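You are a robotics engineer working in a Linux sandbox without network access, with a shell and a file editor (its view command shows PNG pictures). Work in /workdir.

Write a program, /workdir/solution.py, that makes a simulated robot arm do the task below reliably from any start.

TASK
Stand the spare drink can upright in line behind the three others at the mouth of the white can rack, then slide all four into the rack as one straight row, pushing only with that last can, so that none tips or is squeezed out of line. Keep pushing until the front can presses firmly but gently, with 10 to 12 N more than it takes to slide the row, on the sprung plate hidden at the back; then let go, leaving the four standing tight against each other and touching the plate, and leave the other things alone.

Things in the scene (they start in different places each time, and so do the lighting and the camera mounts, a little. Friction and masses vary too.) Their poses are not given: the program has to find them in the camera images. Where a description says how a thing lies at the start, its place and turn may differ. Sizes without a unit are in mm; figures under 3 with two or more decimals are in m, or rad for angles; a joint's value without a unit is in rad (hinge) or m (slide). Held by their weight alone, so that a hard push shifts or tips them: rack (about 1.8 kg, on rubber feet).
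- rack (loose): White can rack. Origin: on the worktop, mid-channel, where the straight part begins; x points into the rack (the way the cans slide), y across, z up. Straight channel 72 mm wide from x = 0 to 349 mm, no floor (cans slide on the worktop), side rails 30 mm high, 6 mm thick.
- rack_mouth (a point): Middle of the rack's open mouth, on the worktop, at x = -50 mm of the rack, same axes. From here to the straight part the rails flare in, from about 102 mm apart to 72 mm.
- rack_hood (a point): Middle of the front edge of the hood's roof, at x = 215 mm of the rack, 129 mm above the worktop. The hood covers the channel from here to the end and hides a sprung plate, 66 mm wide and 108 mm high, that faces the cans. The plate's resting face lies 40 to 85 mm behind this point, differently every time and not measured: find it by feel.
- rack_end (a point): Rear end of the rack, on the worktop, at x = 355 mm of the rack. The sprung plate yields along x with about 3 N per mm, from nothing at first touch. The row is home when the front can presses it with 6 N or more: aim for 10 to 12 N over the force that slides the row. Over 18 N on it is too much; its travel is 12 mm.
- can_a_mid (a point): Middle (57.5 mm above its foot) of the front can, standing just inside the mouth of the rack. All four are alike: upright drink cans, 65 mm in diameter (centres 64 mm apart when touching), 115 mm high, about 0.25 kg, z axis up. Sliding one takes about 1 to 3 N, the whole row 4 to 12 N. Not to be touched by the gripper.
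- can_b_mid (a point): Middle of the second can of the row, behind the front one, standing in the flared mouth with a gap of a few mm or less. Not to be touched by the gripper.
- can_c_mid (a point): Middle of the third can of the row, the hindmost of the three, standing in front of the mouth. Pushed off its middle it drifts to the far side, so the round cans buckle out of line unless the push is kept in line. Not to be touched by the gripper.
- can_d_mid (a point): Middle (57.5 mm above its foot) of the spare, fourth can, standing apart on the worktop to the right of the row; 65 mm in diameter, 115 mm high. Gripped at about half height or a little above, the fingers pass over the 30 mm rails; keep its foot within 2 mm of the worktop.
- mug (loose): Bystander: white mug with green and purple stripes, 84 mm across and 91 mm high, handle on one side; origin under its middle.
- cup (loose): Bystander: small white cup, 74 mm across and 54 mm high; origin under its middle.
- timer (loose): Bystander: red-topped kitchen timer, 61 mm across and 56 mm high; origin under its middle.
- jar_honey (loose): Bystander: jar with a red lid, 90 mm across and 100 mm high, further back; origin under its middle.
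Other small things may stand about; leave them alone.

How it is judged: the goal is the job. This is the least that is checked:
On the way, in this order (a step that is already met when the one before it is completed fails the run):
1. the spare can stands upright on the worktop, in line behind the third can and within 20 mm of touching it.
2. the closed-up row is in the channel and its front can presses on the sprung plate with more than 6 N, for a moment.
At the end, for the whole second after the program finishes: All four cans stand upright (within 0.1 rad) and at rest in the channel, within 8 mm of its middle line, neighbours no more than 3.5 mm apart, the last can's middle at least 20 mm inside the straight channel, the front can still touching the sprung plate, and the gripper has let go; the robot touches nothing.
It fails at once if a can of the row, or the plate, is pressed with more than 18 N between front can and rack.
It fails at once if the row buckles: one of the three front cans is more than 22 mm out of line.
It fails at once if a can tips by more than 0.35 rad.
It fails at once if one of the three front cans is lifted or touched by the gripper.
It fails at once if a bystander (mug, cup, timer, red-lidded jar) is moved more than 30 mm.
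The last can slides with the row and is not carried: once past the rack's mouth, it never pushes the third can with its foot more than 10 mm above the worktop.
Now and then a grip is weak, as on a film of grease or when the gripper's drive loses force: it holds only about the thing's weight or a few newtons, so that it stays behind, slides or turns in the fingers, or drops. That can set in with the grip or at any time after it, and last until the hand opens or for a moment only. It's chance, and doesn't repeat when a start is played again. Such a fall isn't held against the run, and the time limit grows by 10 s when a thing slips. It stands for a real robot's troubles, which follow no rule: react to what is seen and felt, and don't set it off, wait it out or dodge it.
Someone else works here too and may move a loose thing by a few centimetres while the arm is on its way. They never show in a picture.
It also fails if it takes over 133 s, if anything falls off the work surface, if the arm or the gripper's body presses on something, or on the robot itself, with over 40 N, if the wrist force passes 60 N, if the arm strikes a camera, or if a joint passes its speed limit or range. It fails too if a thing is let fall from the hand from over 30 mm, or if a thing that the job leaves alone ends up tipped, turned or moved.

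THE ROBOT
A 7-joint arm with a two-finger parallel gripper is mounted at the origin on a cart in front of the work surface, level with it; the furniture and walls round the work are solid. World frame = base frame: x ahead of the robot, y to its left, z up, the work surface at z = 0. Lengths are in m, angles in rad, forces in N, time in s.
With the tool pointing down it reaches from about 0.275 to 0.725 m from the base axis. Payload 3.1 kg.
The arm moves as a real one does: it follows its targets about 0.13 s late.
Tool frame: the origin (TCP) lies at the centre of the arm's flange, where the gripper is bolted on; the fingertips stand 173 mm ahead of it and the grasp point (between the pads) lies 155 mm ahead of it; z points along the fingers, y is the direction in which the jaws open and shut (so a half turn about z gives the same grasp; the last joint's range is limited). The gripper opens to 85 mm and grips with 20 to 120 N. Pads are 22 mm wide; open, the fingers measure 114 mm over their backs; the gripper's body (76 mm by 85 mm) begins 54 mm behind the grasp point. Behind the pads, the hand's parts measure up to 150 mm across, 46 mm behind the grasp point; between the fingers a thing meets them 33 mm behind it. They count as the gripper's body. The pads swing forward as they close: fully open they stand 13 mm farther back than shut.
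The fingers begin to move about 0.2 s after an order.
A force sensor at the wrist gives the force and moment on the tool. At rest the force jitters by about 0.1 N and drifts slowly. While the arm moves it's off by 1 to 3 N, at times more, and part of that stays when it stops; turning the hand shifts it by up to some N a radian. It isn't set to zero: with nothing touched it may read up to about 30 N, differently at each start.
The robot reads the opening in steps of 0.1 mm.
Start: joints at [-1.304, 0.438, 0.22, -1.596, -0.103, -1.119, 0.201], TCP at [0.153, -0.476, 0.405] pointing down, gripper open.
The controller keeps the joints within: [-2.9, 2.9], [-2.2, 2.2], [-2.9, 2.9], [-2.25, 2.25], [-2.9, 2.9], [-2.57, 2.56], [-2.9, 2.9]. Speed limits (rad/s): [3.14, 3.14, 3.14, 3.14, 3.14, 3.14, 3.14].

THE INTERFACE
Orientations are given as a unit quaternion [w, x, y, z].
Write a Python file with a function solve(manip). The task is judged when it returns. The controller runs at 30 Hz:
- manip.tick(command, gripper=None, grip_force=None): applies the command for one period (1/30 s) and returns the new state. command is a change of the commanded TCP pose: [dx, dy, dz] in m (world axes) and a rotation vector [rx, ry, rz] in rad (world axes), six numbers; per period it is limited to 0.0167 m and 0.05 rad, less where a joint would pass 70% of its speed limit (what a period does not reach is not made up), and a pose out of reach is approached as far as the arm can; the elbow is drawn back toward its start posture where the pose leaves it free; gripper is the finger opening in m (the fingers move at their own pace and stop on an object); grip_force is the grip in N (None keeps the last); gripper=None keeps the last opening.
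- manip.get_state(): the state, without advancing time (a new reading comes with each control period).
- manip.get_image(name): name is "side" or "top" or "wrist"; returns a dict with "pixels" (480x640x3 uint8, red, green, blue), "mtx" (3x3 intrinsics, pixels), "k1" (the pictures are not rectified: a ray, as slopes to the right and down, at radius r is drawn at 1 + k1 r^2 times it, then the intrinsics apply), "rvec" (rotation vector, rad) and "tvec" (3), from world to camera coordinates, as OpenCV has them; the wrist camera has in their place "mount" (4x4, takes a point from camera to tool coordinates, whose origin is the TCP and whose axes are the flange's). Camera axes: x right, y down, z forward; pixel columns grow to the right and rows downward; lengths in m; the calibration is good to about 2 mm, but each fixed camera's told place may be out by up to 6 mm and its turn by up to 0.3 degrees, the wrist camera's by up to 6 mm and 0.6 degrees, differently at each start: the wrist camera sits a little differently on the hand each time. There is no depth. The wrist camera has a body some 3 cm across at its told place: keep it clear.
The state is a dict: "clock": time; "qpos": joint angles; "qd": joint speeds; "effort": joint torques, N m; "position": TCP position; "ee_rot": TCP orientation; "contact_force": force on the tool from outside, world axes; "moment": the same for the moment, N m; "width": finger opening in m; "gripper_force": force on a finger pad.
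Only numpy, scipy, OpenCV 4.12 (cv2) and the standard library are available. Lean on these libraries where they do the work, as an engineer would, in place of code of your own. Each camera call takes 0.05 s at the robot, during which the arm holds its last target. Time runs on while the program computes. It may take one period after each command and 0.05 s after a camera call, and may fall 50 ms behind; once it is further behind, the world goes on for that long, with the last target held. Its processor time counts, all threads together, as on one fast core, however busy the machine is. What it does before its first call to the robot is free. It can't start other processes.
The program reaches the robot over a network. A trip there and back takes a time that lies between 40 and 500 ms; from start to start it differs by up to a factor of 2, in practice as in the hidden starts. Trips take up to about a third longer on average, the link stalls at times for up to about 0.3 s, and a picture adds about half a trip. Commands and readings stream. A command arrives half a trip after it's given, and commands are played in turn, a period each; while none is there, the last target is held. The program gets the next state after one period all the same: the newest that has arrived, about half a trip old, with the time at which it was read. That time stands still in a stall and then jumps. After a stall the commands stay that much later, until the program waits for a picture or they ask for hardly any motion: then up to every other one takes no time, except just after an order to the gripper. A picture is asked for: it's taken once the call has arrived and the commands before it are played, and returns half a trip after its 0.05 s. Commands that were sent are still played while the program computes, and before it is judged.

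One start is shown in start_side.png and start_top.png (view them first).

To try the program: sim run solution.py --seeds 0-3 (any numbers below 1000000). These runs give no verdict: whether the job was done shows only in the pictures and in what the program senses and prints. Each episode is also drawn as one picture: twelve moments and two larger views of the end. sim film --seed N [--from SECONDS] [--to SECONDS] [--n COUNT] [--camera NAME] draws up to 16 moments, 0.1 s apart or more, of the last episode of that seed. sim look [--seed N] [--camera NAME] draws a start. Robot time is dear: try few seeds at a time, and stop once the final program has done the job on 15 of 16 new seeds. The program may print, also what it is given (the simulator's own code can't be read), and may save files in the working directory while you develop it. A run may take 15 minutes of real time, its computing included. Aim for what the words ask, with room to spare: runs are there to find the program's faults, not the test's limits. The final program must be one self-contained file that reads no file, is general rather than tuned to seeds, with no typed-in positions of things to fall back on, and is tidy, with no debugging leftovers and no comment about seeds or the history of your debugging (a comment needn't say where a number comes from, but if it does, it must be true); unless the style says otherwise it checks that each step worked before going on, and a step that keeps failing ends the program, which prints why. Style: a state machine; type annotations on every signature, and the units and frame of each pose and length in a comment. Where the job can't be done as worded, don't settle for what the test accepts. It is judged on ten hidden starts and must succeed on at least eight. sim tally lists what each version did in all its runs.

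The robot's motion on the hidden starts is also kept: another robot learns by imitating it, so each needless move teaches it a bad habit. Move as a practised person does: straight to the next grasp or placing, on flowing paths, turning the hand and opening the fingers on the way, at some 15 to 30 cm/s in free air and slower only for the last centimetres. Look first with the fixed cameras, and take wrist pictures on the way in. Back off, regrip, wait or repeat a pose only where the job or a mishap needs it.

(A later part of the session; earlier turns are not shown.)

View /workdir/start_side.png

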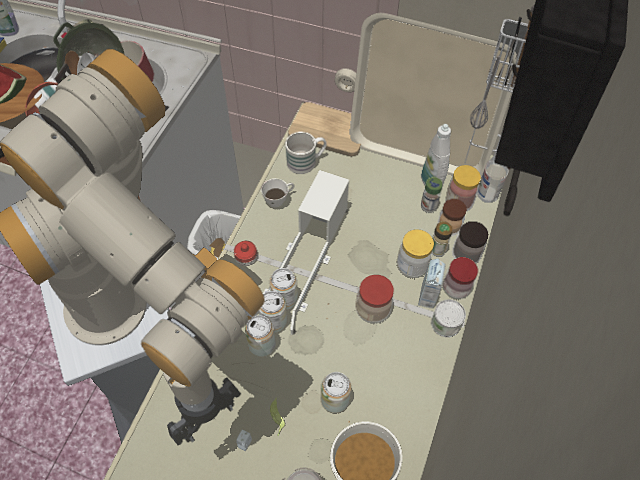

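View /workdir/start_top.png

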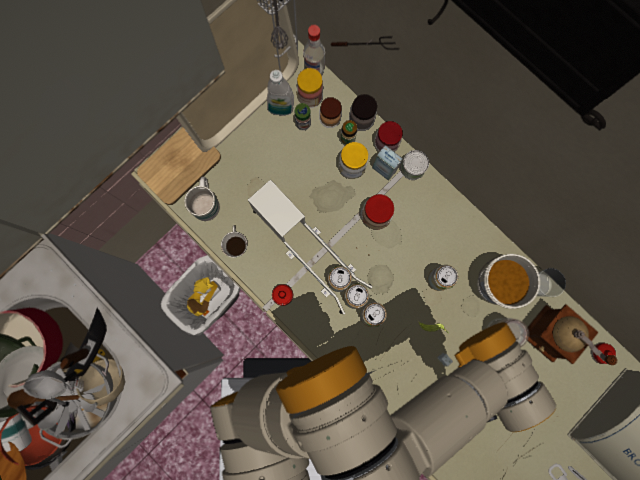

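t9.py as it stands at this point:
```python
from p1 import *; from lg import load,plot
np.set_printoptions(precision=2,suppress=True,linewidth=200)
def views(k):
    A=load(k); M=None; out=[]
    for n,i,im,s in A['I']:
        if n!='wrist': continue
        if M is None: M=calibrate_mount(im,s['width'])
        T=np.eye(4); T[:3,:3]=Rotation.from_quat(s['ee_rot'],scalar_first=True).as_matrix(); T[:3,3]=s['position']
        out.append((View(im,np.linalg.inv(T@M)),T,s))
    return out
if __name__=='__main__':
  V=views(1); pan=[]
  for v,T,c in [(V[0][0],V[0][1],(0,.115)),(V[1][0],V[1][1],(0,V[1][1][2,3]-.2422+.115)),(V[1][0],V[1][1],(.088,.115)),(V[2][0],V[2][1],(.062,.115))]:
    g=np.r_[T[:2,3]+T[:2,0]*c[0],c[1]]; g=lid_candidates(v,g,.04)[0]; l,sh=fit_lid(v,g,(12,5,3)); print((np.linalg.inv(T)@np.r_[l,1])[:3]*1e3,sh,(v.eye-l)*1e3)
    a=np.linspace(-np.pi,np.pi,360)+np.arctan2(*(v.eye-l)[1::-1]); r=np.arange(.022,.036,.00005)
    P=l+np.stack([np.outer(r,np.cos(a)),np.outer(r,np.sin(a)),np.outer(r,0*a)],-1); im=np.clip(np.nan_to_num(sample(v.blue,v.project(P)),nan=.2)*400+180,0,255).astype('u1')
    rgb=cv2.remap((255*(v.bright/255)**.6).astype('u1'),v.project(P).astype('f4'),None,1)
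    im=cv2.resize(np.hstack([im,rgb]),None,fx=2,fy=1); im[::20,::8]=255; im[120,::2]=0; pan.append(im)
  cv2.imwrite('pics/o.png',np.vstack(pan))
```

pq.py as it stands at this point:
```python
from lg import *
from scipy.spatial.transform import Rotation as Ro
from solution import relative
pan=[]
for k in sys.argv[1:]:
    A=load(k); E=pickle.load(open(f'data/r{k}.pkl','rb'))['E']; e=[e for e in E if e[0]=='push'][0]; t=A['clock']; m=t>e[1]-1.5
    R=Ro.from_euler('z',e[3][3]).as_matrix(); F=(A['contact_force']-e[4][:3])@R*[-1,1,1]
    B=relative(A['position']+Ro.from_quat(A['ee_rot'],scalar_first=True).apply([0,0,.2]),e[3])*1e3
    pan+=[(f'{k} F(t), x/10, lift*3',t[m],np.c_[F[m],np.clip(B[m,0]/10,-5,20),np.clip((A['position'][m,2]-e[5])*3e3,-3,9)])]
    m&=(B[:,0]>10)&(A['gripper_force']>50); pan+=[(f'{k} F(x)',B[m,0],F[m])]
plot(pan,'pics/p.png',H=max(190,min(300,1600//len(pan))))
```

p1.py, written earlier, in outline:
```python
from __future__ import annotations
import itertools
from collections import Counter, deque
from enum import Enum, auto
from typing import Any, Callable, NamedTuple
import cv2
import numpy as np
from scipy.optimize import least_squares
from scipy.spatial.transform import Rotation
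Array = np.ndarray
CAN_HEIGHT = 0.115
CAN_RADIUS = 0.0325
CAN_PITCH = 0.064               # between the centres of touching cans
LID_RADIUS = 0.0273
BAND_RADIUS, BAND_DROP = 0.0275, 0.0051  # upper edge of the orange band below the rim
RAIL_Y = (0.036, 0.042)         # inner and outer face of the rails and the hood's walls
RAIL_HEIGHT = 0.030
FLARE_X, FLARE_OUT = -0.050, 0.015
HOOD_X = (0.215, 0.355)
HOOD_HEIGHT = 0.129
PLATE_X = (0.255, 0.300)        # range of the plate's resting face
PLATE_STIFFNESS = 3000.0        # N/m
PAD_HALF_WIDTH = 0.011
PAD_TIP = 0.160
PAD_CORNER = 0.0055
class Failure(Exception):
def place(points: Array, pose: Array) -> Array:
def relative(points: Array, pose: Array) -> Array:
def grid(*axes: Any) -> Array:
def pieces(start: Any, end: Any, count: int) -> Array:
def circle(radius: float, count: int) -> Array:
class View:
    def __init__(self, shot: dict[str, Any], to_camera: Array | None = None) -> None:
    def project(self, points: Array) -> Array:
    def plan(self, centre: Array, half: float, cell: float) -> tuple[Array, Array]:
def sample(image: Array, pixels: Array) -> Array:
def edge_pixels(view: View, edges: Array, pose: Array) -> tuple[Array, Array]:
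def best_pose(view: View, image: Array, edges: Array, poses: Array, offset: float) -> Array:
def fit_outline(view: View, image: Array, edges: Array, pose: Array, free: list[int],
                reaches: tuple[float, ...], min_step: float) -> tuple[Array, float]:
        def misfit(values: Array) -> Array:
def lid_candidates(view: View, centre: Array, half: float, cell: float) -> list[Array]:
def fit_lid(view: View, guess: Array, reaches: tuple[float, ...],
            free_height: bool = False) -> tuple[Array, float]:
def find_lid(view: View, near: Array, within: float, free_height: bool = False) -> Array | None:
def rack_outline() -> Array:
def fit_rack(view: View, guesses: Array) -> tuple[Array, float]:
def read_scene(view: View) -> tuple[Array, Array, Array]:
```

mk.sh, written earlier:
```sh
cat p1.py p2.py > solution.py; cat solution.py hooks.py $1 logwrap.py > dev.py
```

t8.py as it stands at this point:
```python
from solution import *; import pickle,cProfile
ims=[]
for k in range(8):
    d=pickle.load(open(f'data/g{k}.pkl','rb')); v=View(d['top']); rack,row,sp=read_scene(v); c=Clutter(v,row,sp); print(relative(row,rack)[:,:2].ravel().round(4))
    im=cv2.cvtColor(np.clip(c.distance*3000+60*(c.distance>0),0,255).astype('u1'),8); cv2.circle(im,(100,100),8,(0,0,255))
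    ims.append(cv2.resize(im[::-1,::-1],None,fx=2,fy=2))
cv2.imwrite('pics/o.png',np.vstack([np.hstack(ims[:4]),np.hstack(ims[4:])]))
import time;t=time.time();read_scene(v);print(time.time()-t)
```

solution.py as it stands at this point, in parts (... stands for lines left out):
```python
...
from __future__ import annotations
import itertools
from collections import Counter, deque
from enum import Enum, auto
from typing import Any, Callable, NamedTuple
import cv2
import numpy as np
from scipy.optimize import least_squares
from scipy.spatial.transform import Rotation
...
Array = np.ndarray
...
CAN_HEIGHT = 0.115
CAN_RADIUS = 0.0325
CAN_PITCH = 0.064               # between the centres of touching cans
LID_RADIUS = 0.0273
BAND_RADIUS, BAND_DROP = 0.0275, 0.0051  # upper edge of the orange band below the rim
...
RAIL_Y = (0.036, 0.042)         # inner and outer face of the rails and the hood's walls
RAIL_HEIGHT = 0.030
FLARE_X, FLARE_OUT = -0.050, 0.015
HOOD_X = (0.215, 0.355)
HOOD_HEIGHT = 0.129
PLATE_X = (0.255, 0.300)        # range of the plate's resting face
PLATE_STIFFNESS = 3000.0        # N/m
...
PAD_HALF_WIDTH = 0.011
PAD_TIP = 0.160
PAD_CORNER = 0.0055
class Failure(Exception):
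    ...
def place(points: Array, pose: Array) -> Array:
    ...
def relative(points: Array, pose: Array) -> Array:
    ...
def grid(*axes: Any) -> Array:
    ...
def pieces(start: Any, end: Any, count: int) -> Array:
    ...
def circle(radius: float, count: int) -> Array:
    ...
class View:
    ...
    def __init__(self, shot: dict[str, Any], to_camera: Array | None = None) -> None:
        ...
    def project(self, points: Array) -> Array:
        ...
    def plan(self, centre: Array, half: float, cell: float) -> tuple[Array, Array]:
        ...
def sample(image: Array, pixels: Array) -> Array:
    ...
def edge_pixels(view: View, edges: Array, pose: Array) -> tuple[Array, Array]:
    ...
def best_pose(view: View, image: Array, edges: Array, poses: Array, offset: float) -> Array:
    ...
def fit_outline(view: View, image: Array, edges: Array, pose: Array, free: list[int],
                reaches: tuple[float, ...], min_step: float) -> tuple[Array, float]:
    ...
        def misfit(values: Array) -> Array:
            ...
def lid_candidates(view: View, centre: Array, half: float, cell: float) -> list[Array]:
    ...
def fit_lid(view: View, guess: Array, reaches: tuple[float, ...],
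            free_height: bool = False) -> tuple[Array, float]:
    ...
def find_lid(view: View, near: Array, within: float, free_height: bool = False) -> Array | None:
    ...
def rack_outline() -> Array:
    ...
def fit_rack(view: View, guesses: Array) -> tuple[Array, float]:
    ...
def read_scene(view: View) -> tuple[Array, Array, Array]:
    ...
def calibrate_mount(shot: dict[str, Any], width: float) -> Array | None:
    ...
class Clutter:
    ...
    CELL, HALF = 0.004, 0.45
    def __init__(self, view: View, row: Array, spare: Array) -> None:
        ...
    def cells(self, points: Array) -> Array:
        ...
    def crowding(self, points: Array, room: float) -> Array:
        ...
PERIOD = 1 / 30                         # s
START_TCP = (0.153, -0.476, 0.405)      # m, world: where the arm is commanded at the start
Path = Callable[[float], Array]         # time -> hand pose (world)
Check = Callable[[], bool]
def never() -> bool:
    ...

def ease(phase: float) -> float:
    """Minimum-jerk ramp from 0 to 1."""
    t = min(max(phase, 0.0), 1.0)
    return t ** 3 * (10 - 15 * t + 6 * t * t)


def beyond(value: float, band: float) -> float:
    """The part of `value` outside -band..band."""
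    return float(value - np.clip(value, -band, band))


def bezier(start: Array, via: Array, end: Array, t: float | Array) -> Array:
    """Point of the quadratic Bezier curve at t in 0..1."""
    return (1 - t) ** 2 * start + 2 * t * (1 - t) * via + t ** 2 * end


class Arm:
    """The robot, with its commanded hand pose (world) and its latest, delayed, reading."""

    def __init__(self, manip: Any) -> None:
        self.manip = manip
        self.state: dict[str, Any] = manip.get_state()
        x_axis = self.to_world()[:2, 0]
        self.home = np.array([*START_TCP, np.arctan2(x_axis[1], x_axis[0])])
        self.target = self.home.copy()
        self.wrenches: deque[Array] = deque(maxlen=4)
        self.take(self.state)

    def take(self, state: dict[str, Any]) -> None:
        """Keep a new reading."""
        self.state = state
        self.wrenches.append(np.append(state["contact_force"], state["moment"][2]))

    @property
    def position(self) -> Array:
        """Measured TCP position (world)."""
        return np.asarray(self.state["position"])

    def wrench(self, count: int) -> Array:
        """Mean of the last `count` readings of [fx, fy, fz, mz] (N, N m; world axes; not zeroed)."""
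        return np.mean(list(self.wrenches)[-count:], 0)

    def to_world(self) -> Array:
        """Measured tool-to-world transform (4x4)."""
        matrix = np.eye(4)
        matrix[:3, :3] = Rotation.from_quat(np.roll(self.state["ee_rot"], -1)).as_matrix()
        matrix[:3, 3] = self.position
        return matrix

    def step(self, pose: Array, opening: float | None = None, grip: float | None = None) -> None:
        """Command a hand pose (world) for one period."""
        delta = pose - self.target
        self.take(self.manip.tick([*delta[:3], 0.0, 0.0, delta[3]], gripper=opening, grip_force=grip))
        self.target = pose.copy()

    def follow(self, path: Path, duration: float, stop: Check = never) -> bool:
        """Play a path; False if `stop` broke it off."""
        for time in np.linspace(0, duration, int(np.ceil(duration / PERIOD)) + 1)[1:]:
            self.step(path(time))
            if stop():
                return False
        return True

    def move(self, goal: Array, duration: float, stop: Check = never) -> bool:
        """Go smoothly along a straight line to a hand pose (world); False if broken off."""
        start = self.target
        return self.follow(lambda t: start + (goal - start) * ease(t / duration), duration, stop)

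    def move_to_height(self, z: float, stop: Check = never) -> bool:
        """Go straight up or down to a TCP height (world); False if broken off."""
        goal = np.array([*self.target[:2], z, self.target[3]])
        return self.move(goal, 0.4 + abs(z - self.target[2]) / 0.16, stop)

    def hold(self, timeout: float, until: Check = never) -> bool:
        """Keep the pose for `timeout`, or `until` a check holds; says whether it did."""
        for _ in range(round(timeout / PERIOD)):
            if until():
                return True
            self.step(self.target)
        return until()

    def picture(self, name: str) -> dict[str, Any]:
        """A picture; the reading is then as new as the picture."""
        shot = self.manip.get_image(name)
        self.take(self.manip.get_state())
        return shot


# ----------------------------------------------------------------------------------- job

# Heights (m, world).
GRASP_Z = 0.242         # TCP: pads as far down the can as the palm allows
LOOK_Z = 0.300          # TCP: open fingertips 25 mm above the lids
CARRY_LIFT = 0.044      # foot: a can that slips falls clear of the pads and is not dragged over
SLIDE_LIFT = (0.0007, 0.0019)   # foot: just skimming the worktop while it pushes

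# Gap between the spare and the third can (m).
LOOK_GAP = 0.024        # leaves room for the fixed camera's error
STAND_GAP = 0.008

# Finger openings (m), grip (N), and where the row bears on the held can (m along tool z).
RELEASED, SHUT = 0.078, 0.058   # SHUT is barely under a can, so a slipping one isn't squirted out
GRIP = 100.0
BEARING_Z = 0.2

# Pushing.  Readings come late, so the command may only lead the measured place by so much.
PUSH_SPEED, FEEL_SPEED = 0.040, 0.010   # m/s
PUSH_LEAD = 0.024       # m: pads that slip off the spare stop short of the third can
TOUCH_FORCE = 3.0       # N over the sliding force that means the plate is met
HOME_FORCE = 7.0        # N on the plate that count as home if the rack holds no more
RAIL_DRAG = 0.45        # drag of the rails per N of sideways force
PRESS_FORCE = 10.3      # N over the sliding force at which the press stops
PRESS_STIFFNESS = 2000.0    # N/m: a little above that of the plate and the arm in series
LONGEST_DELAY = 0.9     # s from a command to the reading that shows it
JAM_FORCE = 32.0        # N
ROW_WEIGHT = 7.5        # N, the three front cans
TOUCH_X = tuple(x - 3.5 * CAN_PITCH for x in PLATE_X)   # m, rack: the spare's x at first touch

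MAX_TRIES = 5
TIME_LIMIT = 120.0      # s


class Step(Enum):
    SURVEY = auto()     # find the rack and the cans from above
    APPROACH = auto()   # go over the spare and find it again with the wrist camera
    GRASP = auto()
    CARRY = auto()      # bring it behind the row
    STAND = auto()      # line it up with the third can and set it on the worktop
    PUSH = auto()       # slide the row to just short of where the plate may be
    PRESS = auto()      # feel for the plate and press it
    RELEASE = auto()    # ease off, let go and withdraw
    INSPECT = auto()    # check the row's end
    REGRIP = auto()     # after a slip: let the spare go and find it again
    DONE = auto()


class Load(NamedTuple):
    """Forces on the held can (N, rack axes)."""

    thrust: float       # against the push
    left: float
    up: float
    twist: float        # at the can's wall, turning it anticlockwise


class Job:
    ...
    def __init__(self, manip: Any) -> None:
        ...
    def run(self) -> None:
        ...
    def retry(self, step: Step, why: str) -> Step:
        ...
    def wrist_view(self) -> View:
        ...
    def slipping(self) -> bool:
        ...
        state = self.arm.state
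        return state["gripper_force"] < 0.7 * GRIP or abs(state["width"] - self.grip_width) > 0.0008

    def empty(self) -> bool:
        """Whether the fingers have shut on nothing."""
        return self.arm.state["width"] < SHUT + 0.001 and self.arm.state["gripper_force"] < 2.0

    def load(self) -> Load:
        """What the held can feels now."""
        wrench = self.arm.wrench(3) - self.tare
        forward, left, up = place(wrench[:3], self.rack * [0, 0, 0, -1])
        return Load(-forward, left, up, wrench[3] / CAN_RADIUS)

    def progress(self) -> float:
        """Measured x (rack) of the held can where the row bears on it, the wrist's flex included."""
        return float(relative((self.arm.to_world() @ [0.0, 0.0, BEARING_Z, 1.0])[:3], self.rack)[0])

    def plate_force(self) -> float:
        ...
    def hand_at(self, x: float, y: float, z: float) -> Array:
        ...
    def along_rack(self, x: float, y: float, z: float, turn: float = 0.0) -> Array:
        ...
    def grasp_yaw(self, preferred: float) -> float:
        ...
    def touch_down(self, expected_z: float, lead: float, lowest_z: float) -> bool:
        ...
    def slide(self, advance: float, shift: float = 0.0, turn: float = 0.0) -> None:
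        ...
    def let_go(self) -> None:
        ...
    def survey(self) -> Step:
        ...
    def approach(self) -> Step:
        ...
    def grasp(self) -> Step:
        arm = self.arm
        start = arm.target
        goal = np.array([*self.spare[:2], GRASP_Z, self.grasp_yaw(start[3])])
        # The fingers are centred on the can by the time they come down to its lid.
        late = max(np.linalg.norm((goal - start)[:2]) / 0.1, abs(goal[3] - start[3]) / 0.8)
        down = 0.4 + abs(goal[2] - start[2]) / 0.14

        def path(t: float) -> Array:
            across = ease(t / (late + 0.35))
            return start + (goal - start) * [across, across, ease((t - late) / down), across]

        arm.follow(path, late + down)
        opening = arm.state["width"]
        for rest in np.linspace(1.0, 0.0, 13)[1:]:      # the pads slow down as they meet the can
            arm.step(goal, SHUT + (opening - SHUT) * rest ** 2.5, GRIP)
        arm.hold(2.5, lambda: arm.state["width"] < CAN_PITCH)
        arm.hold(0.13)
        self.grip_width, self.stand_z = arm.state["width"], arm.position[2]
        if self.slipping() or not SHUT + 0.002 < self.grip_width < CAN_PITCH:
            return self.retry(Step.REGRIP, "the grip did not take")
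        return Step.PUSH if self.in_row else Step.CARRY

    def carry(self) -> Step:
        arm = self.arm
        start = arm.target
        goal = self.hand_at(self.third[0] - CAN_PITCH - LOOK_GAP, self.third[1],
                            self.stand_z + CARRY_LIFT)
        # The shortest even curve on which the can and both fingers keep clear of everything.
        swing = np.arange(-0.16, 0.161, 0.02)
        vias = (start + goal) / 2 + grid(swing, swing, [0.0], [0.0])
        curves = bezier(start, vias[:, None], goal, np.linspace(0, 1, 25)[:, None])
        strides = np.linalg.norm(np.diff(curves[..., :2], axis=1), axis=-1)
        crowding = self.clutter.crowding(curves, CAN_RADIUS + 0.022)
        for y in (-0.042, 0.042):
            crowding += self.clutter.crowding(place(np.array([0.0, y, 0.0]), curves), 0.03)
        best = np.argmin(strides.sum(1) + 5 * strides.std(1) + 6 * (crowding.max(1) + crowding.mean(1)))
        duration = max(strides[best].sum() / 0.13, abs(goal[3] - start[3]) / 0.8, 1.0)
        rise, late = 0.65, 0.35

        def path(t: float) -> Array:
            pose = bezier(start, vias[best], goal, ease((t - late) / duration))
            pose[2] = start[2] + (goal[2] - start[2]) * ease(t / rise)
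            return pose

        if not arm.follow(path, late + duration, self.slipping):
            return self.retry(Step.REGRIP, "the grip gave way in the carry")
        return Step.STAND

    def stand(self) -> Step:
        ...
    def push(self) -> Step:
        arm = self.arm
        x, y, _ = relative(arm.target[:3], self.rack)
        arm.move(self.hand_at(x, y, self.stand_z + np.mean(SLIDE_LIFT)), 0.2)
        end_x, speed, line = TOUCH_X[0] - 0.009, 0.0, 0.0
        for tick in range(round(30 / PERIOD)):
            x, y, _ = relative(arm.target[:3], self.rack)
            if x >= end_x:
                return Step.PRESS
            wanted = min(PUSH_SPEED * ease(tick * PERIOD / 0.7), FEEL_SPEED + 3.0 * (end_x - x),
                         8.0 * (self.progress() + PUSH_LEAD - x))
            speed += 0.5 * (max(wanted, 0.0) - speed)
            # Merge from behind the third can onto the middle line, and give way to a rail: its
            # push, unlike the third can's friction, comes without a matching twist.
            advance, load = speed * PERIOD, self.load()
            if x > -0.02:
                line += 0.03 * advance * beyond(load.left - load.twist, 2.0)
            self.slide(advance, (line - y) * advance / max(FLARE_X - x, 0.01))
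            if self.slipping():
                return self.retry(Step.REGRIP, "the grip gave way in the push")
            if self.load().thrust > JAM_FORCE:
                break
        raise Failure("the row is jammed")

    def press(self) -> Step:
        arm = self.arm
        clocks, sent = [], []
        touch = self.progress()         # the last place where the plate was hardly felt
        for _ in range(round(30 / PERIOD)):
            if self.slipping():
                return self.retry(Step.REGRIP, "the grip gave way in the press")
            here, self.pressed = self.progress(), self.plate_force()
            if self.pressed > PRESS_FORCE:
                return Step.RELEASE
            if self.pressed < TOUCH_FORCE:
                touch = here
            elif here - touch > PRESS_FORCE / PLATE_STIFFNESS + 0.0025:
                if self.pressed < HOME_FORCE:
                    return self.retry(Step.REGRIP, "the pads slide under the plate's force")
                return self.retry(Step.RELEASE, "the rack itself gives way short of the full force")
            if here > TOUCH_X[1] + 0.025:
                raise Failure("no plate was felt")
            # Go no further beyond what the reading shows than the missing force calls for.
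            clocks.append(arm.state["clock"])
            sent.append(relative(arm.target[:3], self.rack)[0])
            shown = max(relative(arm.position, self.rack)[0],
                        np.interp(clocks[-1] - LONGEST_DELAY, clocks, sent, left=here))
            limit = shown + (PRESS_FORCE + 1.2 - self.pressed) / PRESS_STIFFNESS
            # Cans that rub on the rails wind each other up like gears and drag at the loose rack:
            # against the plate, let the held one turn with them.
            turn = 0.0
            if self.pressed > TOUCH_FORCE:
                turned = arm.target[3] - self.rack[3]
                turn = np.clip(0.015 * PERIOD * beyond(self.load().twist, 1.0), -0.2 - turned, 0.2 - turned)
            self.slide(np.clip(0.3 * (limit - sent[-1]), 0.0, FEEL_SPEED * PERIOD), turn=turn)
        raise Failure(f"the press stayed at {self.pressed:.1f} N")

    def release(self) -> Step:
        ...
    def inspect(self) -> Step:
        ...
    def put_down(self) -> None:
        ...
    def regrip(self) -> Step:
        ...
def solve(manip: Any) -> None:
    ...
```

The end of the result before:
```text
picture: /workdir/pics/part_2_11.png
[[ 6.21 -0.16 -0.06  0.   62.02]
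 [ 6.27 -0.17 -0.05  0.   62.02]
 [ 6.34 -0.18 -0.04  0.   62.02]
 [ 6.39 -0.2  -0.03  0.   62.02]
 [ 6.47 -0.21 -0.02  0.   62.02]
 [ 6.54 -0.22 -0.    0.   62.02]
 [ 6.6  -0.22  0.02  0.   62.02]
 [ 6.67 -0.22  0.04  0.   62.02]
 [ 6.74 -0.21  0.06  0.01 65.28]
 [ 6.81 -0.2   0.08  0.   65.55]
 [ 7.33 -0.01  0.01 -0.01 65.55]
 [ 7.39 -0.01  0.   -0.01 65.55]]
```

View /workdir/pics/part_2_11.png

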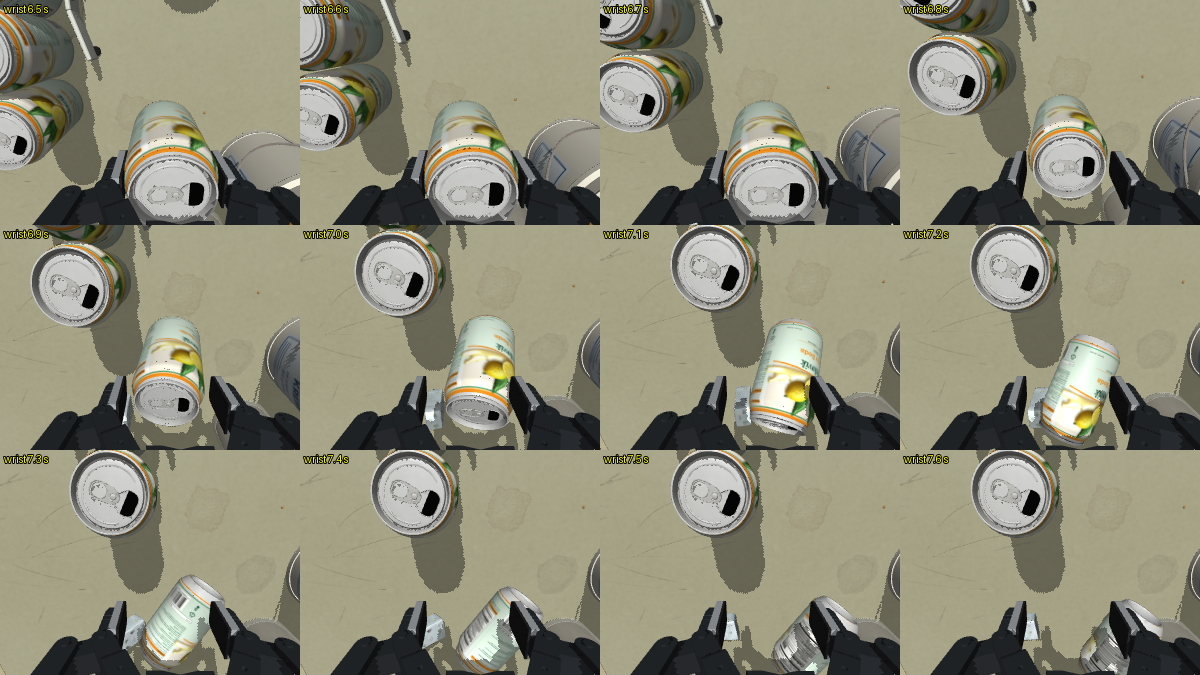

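```bash
cd /workdir; python3 - <<'E'
s=open('p2.py').read()
def rep(a,b):
    global s
    assert a in s,a
    s=s.replace(a,b)
rep('''        opening = arm.state["width"]
        for rest in np.linspace(1.0, 0.0, 13)[1:]:      # the pads slow down as they meet the can
            arm.step(goal, SHUT + (opening - SHUT) * rest ** 2.5, GRIP)
''','''        arm.step(goal, SHUT, GRIP)
''')
rep('''def beyond(''','''def cruise(time: float, duration: float, ramp: float) -> float:
    """Progress from 0 to 1 at an even speed, reached and left smoothly within `ramp` (s)."""
    def run_up(phase: float) -> float:      # the integral of `ease`
        t = min(max(phase, 0.0), 1.0)
        return t ** 4 * (2.5 - 3 * t + t * t) + max(phase - 1.0, 0.0)

    travel = duration - ramp
    return ramp * (run_up(time / ramp) - run_up((time - travel) / ramp)) / travel


def beyond(''')
a=s.index("        duration = max(strides[best]"); b=s.index("            pose[2] = start[2] + (goal")
s=s[:a]+'''        lengths = np.append(0.0, np.cumsum(strides[best]))
        rise, late, ramp = 0.65, 0.35, 0.6      # s: it rises clear before it gathers speed
        duration = ramp + max(lengths[-1] / CARRY_SPEED, abs(goal[3] - start[3]) / 1.0, 0.3)

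        def path(t: float) -> Array:
            phase = np.interp(lengths[-1] * cruise(t - late, duration, ramp), lengths, phases)
            pose = bezier(start, vias[best], goal, phase)
'''+s[b:]
rep("        curves = bezier(start, vias[:, None], goal, np.linspace(0, 1, 25)[:, None])\n","        phases = np.linspace(0.0, 1.0, 41)\n        curves = bezier(start, vias[:, None], goal, phases[:, None])\n")
rep("5 * strides.std(1)","8 * strides.std(1)")
rep("# Pushing.  Readings","CARRY_SPEED = 0.155     # m/s: a can dropped at a higher speed topples\n\n# Pushing.  Readings")
rep("PUSH_LEAD = 0.024       # m: pads that slip off the spare stop short of the third can","PUSH_LEAD = (0.012, 0.024)  # m, in doubt and with a sure grip: slipping pads miss the third can\nSURE_TORQUE = (0.06, 0.11)  # N m about the jaws' axis, which a weak grip cannot carry")
rep("deque(maxlen=4)","deque(maxlen=8)")
rep('state["moment"][2]))','state["moment"]))')
rep("readings of [fx, fy, fz, mz] (N, N m; world axes; not zeroed)","readings of force and moment (world axes, not zeroed)")
rep('''    def load(self) -> Load:
        """What the held can feels now."""
        wrench = self.arm.wrench(3) - self.tare
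        forward, left, up = place(wrench[:3], self.rack * [0, 0, 0, -1])
        return Load(-forward, left, up, wrench[3] / CAN_RADIUS)''','''    def load(self, count: int = 3) -> Load:
        """What the held can feels, over the last `count` readings."""
        wrench = (self.arm.wrench(count) - self.tare).reshape(2, 3)
        (forward, left, up), (_, pitch, yaw) = place(wrench, self.rack * [0, 0, 0, -1])
        return Load(-forward, left, up, yaw / CAN_RADIUS, pitch + forward * PAD_Z)''')
rep('''turning it anticlockwise
''','''turning it anticlockwise
    torque: float       # N m about the jaws' axis, holding its foot back
''')
rep("BEARING_Z = 0.2\n","PAD_Z, BEARING_Z = 0.155, 0.2\n")
rep("# Finger openings (m), grip (N), and where the row bears on the held can (m along tool z).","# Finger openings (m), grip (N), and where the pads and the row bear on the can (m, tool z).")
rep('''            wanted = min(PUSH''','''            lead = np.interp(self.load(8).torque, SURE_TORQUE, PUSH_LEAD)
            wanted = min(PUSH''')
rep("self.progress() + PUSH_LEAD - x","self.progress() + lead - x")
rep('''                if self.pressed < HOME_FORCE:
                    return self.retry(Step.REGRIP, "the pads slide under the plate's force")
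''','''                if self.load(8).torque < 2 * SURE_TORQUE[1]:
                    return self.retry(Step.REGRIP, "the pads slide under the plate's force")
''')
rep("HOME_FORCE = 7.0        # N on the plate that count as home if the rack holds no more\n","")
open('p2.py','w').write(s)
E
r(){ echo "PLAN=$2" | cat - inj.py > i2.py; sh mk.sh i2.py; sim run dev.py --seeds $1 | grep -v drawn; }
r 11-11 "[('carry',999),('push',999)]"; r 14-15 "[('carry',999),('push',999)]"
```

```text
seed 11: stopped at 7.92 s: the force at the wrist passed 60 N (7.92 s, 0.4 s of it while the program computed)
  peaks (forces smoothed over 0.04 s; joint_speed as a share of its limit): {'wrist_N': 60.22, 'joint_speed': 0.29}
  printed:
      0.0 survey rack [ 414.5 -289.9    0.    36.3] c [-104.6   -2.2] d [ -45.2 -169. ] r 0.659
      0.3 approach off [7.8 1.9] yaw 0.00 cal True err [-0.2 -0.2  0.4]
      3.2 grasp w 62.0 z 242.85
    6.1917 INJECT carry
    6.6 s: the grip gave way in the carry; going on with REGRIP
    log 28
1 run
seed 14: ran (53.53 s, 0.47 s of it while the program computed)
  peaks (forces smoothed over 0.04 s; joint_speed as a share of its limit): {'wrist_N': 20.93, 'joint_speed': 0.28}
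  printed:
      0.0 survey rack [ 438.8 -294.     0.    51.7] c [-105.    -0.7] d [  -5.4 -140.9] r 0.668
      0.4 approach off [-0.4 -5.4] yaw 0.00 cal True err [-0.2 -0.1  0.2]
      3.9 grasp w 62.0 z 242.87
    6.0 s: the grip gave way in the carry; going on with REGRIP
      6.0 regrip 
      7.8 grasp w 61.9 z 242.53
    10.1333 INJECT carry
    10.7 s: the grip gave way in the carry; going on with REGRIP
     10.7 regrip 
     17.0 approach off [-80.5 -64.3] yaw 0.00 cal True err [-1.5 -1.1  0.6]
     18.0 grasp w 61.9 z 242.91
    19.9 s: the grip gave way in the carry; going on with REGRIP
     19.9 regrip 
     21.2 grasp w 61.9 z 242.86
     24.4 stand off [ 0.9 -4.9] z 242.86
    32.0 INJECT push
    33.2 s: the grip gave way in the push; going on with REGRIP
     27.4 push max 14.9 at -155 sup 13.5 med [12.   9.7  0.5]
     33.2 regrip 
     35.2 approach off [-139.6   46.1] yaw 0.00 cal True err [-0.1 -0.3 -0.1]
     36.2 grasp w 61.9 z 242.78
     38.1 push max 14.9 at -155 sup 13.5 med [11.8  9.3  0.3]
     41.1 press x [ 67.5   0.1 244.5] row 6.2 load [17.6 -1.4  1.1  2.4  0.8] turn 0.03
    Done: plate pressed with 10.5 N over the 6.2 N that slide the row; last gap -0.4 mm.
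    log 30
seed 15: ran (43.34 s, 0.53 s of it while the program computed)
  peaks (forces smoothed over 0.04 s; joint_speed as a share of its limit): {'wrist_N': 22.43, 'joint_speed': 0.26}
  printed:
      0.0 survey rack [ 439.2 -240.8    0.    36.6] c [-104.2    1.9] d [ -30.4 -124.3] r 0.606
      0.4 approach off [ 0.6 -2.9] yaw 0.00 cal True err [-0.1 -0.1  0.1]
      3.6 grasp w 62.2 z 242.86
    6.6917 INJECT carry
    7.3 s: the grip gave way in the carry; going on with REGRIP
      7.3 regrip 
     10.8 approach off [-109.5  -53.4] yaw 0.00 cal True err [-1.4 -0.3  0.9]
     11.9 grasp w 62.6 z 243.18
     15.5 stand off [ 0.1 -4.8] z 243.27
    22.4 INJECT push
    23.5 s: the grip gave way in the push; going on with REGRIP
     18.2 push max 4.2 at -162 sup 1.4 med [3.4 0.2 0.1]
     23.5 regrip 
     25.6 approach off [-85.6  87.8] yaw 0.00 cal True err [ 0.4  0.4 -0.3]
     26.7 grasp w 62.3 z 242.95
     28.6 push max 6.5 at -42 sup 8.2 med [ 3.2 -0.3  0.1]
     31.2 press x [ 46.2   0.2 244.2] row 3.1 load [13.6  0.4  0.2 -0.1  0.6] turn 0.00
    Done: plate pressed with 10.3 N over the 3.1 N that slide the row; last gap 0.9 mm.
    log 29
2 run
```

```bash
cd /workdir; cat > t14.py <<'E'
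from t9 import *
import pickle,sys
for k in map(int,sys.argv[1:]):
    A=load(k); E=pickle.load(open(f'data/r{k}.pkl','rb'))['E']; o=[]
    for v,T,s in views(k):
        e=[e for e in E if e[1]<=s['clock']<=e[2]+.01 and e[0] in('stand','approach','inspect')]
        if not e: continue
        e=e[0]
        if e[0]=='stand':
            sz=[x for x in E if x[0]=='grasp' and x[2]<s['clock']][-1][5]; ex=T[:3,3]-[0,0,sz-.115]
            l=find_lid(v,ex,.015,True); c=find_lid(v,np.r_[T[:2,3]+.088*T[:2,0],.115],.018)
            o.append('held '+('None' if l is None else f'{np.round((l-ex)*1e3,1)} {fit_lid(v,l,(3,),True)[1]:.2f}')+' c '+('None' if c is None else f'{fit_lid(v,c,(3,))[1]:.2f}'))
        else:
            L=[find_lid(v,np.r_[T[:2,3]+d*T[:2,0],.115],.05 if e[0]=='approach' else .03) for d in ((0,) if e[0]=='approach' else (0,.064))]
            o.append(e[0][:3]+' '+' '.join('None' if l is None else f'{fit_lid(v,l,(3,))[1]:.2f}' for l in L))
    print(k,' | '.join(o))
E
python3 t14.py 7 8 11 12 15 16 17 18 19 20 21 26 27 29 30; python3 pq.py 30 29
```

View /workdir/pics/p.png

```text
7 app 0.97 | held [-0.1 -0.3 -0. ] 0.57 c 0.56 | ins 0.92 0.64
8 app 0.97 | held [0.4 0.2 0.6] 0.57 c 0.62 | ins 0.92 0.83
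11 app 1.00 | held [0.1 0.  0.2] 0.56 c 0.68 | ins 0.94 0.94
12 app 0.97 | held [-0.1  0.   0.9] 0.53 c 0.40 | ins 0.93 0.68
15 app 0.97 | held [-0.   0.7  1.4] 0.54 c 0.42 | ins 0.83 0.72
16 app 0.97 | held [-0.3 -0.2  0. ] 0.54 c 0.58 | ins 0.96 0.74
17 app 0.97 | held [ 0.1 -0.1  0.3] 0.56 c 0.58 | ins 0.89 0.68
18 app 1.00 | held [-0.1  0.2  0. ] 0.57 c 0.60 | ins 0.94 0.76
19 app 0.97 | held [-0.4  0.3 -0.2] 0.54 c 0.65 | ins 0.94 0.78
20 app 0.89 | held [-1.  -0.7  0.8] 0.56 c 0.35 | ins 0.96 0.58
21 app 1.00 | held [ 0.2 -0.1  0.9] 0.56 c 0.35 | ins 0.96 0.72
26 app 1.00 | held None c 0.58 | app 0.89 | held [ 0.8  0.3 -0.3] 0.50 c 0.64 | ins 0.90 0.76
27 app 1.00 | held [-1.  -0.3  0.5] 0.54 c 0.65 | ins 0.96 0.76
29 app 0.99 | app 0.99 | held [1.9 1.1 0.3] 0.68 c 0.64 | app 0.99 | ins 0.90 0.67
30 app 0.99 | app 0.99 | held [0.7 0.6 0.6] 0.57 c 0.69 | app 0.99 | ins 0.93 0.69
```

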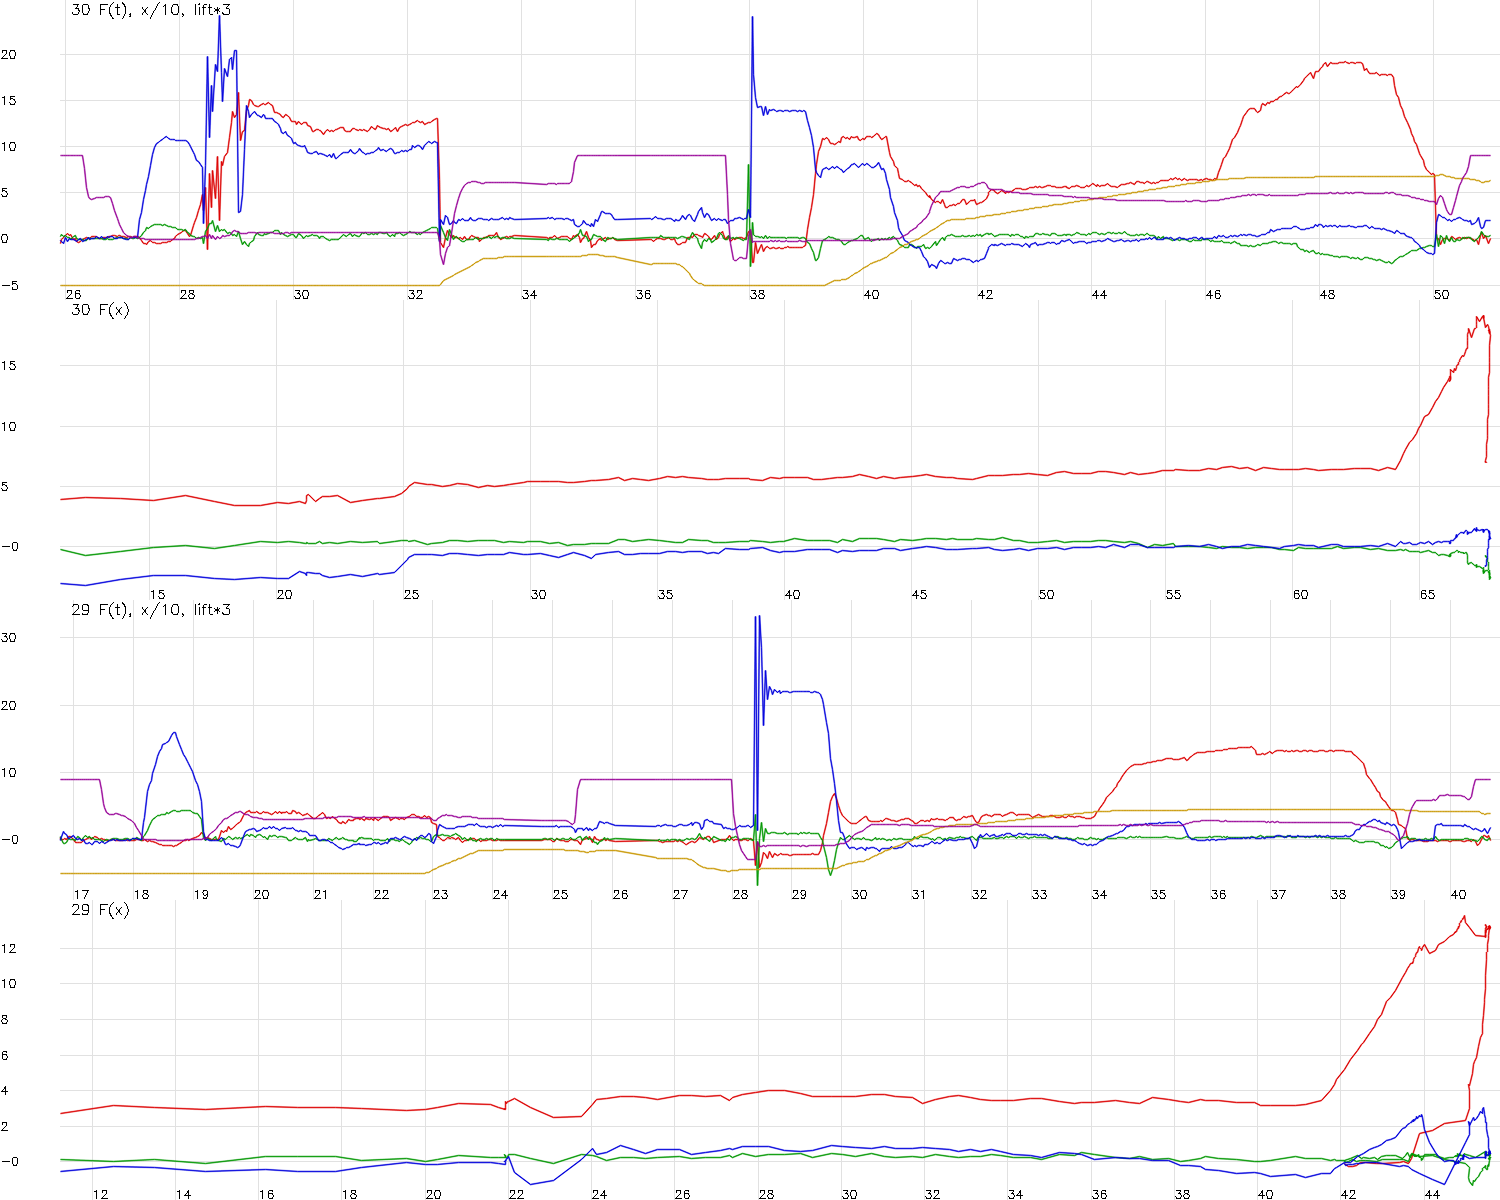

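```bash
cd /workdir; cat > t15.py <<'E'
import p1; from t9 import *
fo=p1.fit_outline; LOG=[]
def spy(v,im,e,*a):
    r=fo(v,im,e,*a); LOG.append((v,e,r[0].copy(),r[1])); return r
p1.fit_outline=spy; ims=[];b=[]
for k in (12,15,20,21,7):
    v,T,s=views(k)[1]; c=find_lid(v,np.r_[T[:2,3]+.088*T[:2,0],.115],.018); print(k,(np.linalg.inv(T)@np.r_[c,1])[:3]*1e3,LOG[-1][3])
    im=cv2.cvtColor(np.clip(v.blue*500+200,0,255).astype('u1'),8); g=cv2.cvtColor(v.bright.astype('u1'),8)
    for p in edge_pixels(*LOG[-1][:3])[0]: cv2.circle(im,(int(p[0]),int(p[1])),1,(0,0,255),-1);cv2.circle(g,(int(p[0]),int(p[1])),1,(0,0,255),-1)
    ims.append(im[:260,200:520]); b.append(g[:260,200:520])
cv2.imwrite('pics/o.png',cv2.resize(np.vstack([np.hstack(ims),np.hstack(b)]),None,fx=1.25,fy=1.25))
E
python3 t15.py
```

View /workdir/pics/o.png

```text
12 [ 83.76  -4.52 172.14] 0.4027777777777778
15 [ 82.68  -2.96 171.87] 0.4305555555555556
20 [ 80.42  -5.97 172.28] 0.3611111111111111
21 [ 83.77   2.27 172.58] 0.3333333333333333
7 [ 90.62  -6.48 172.23] 0.5555555555555556
```

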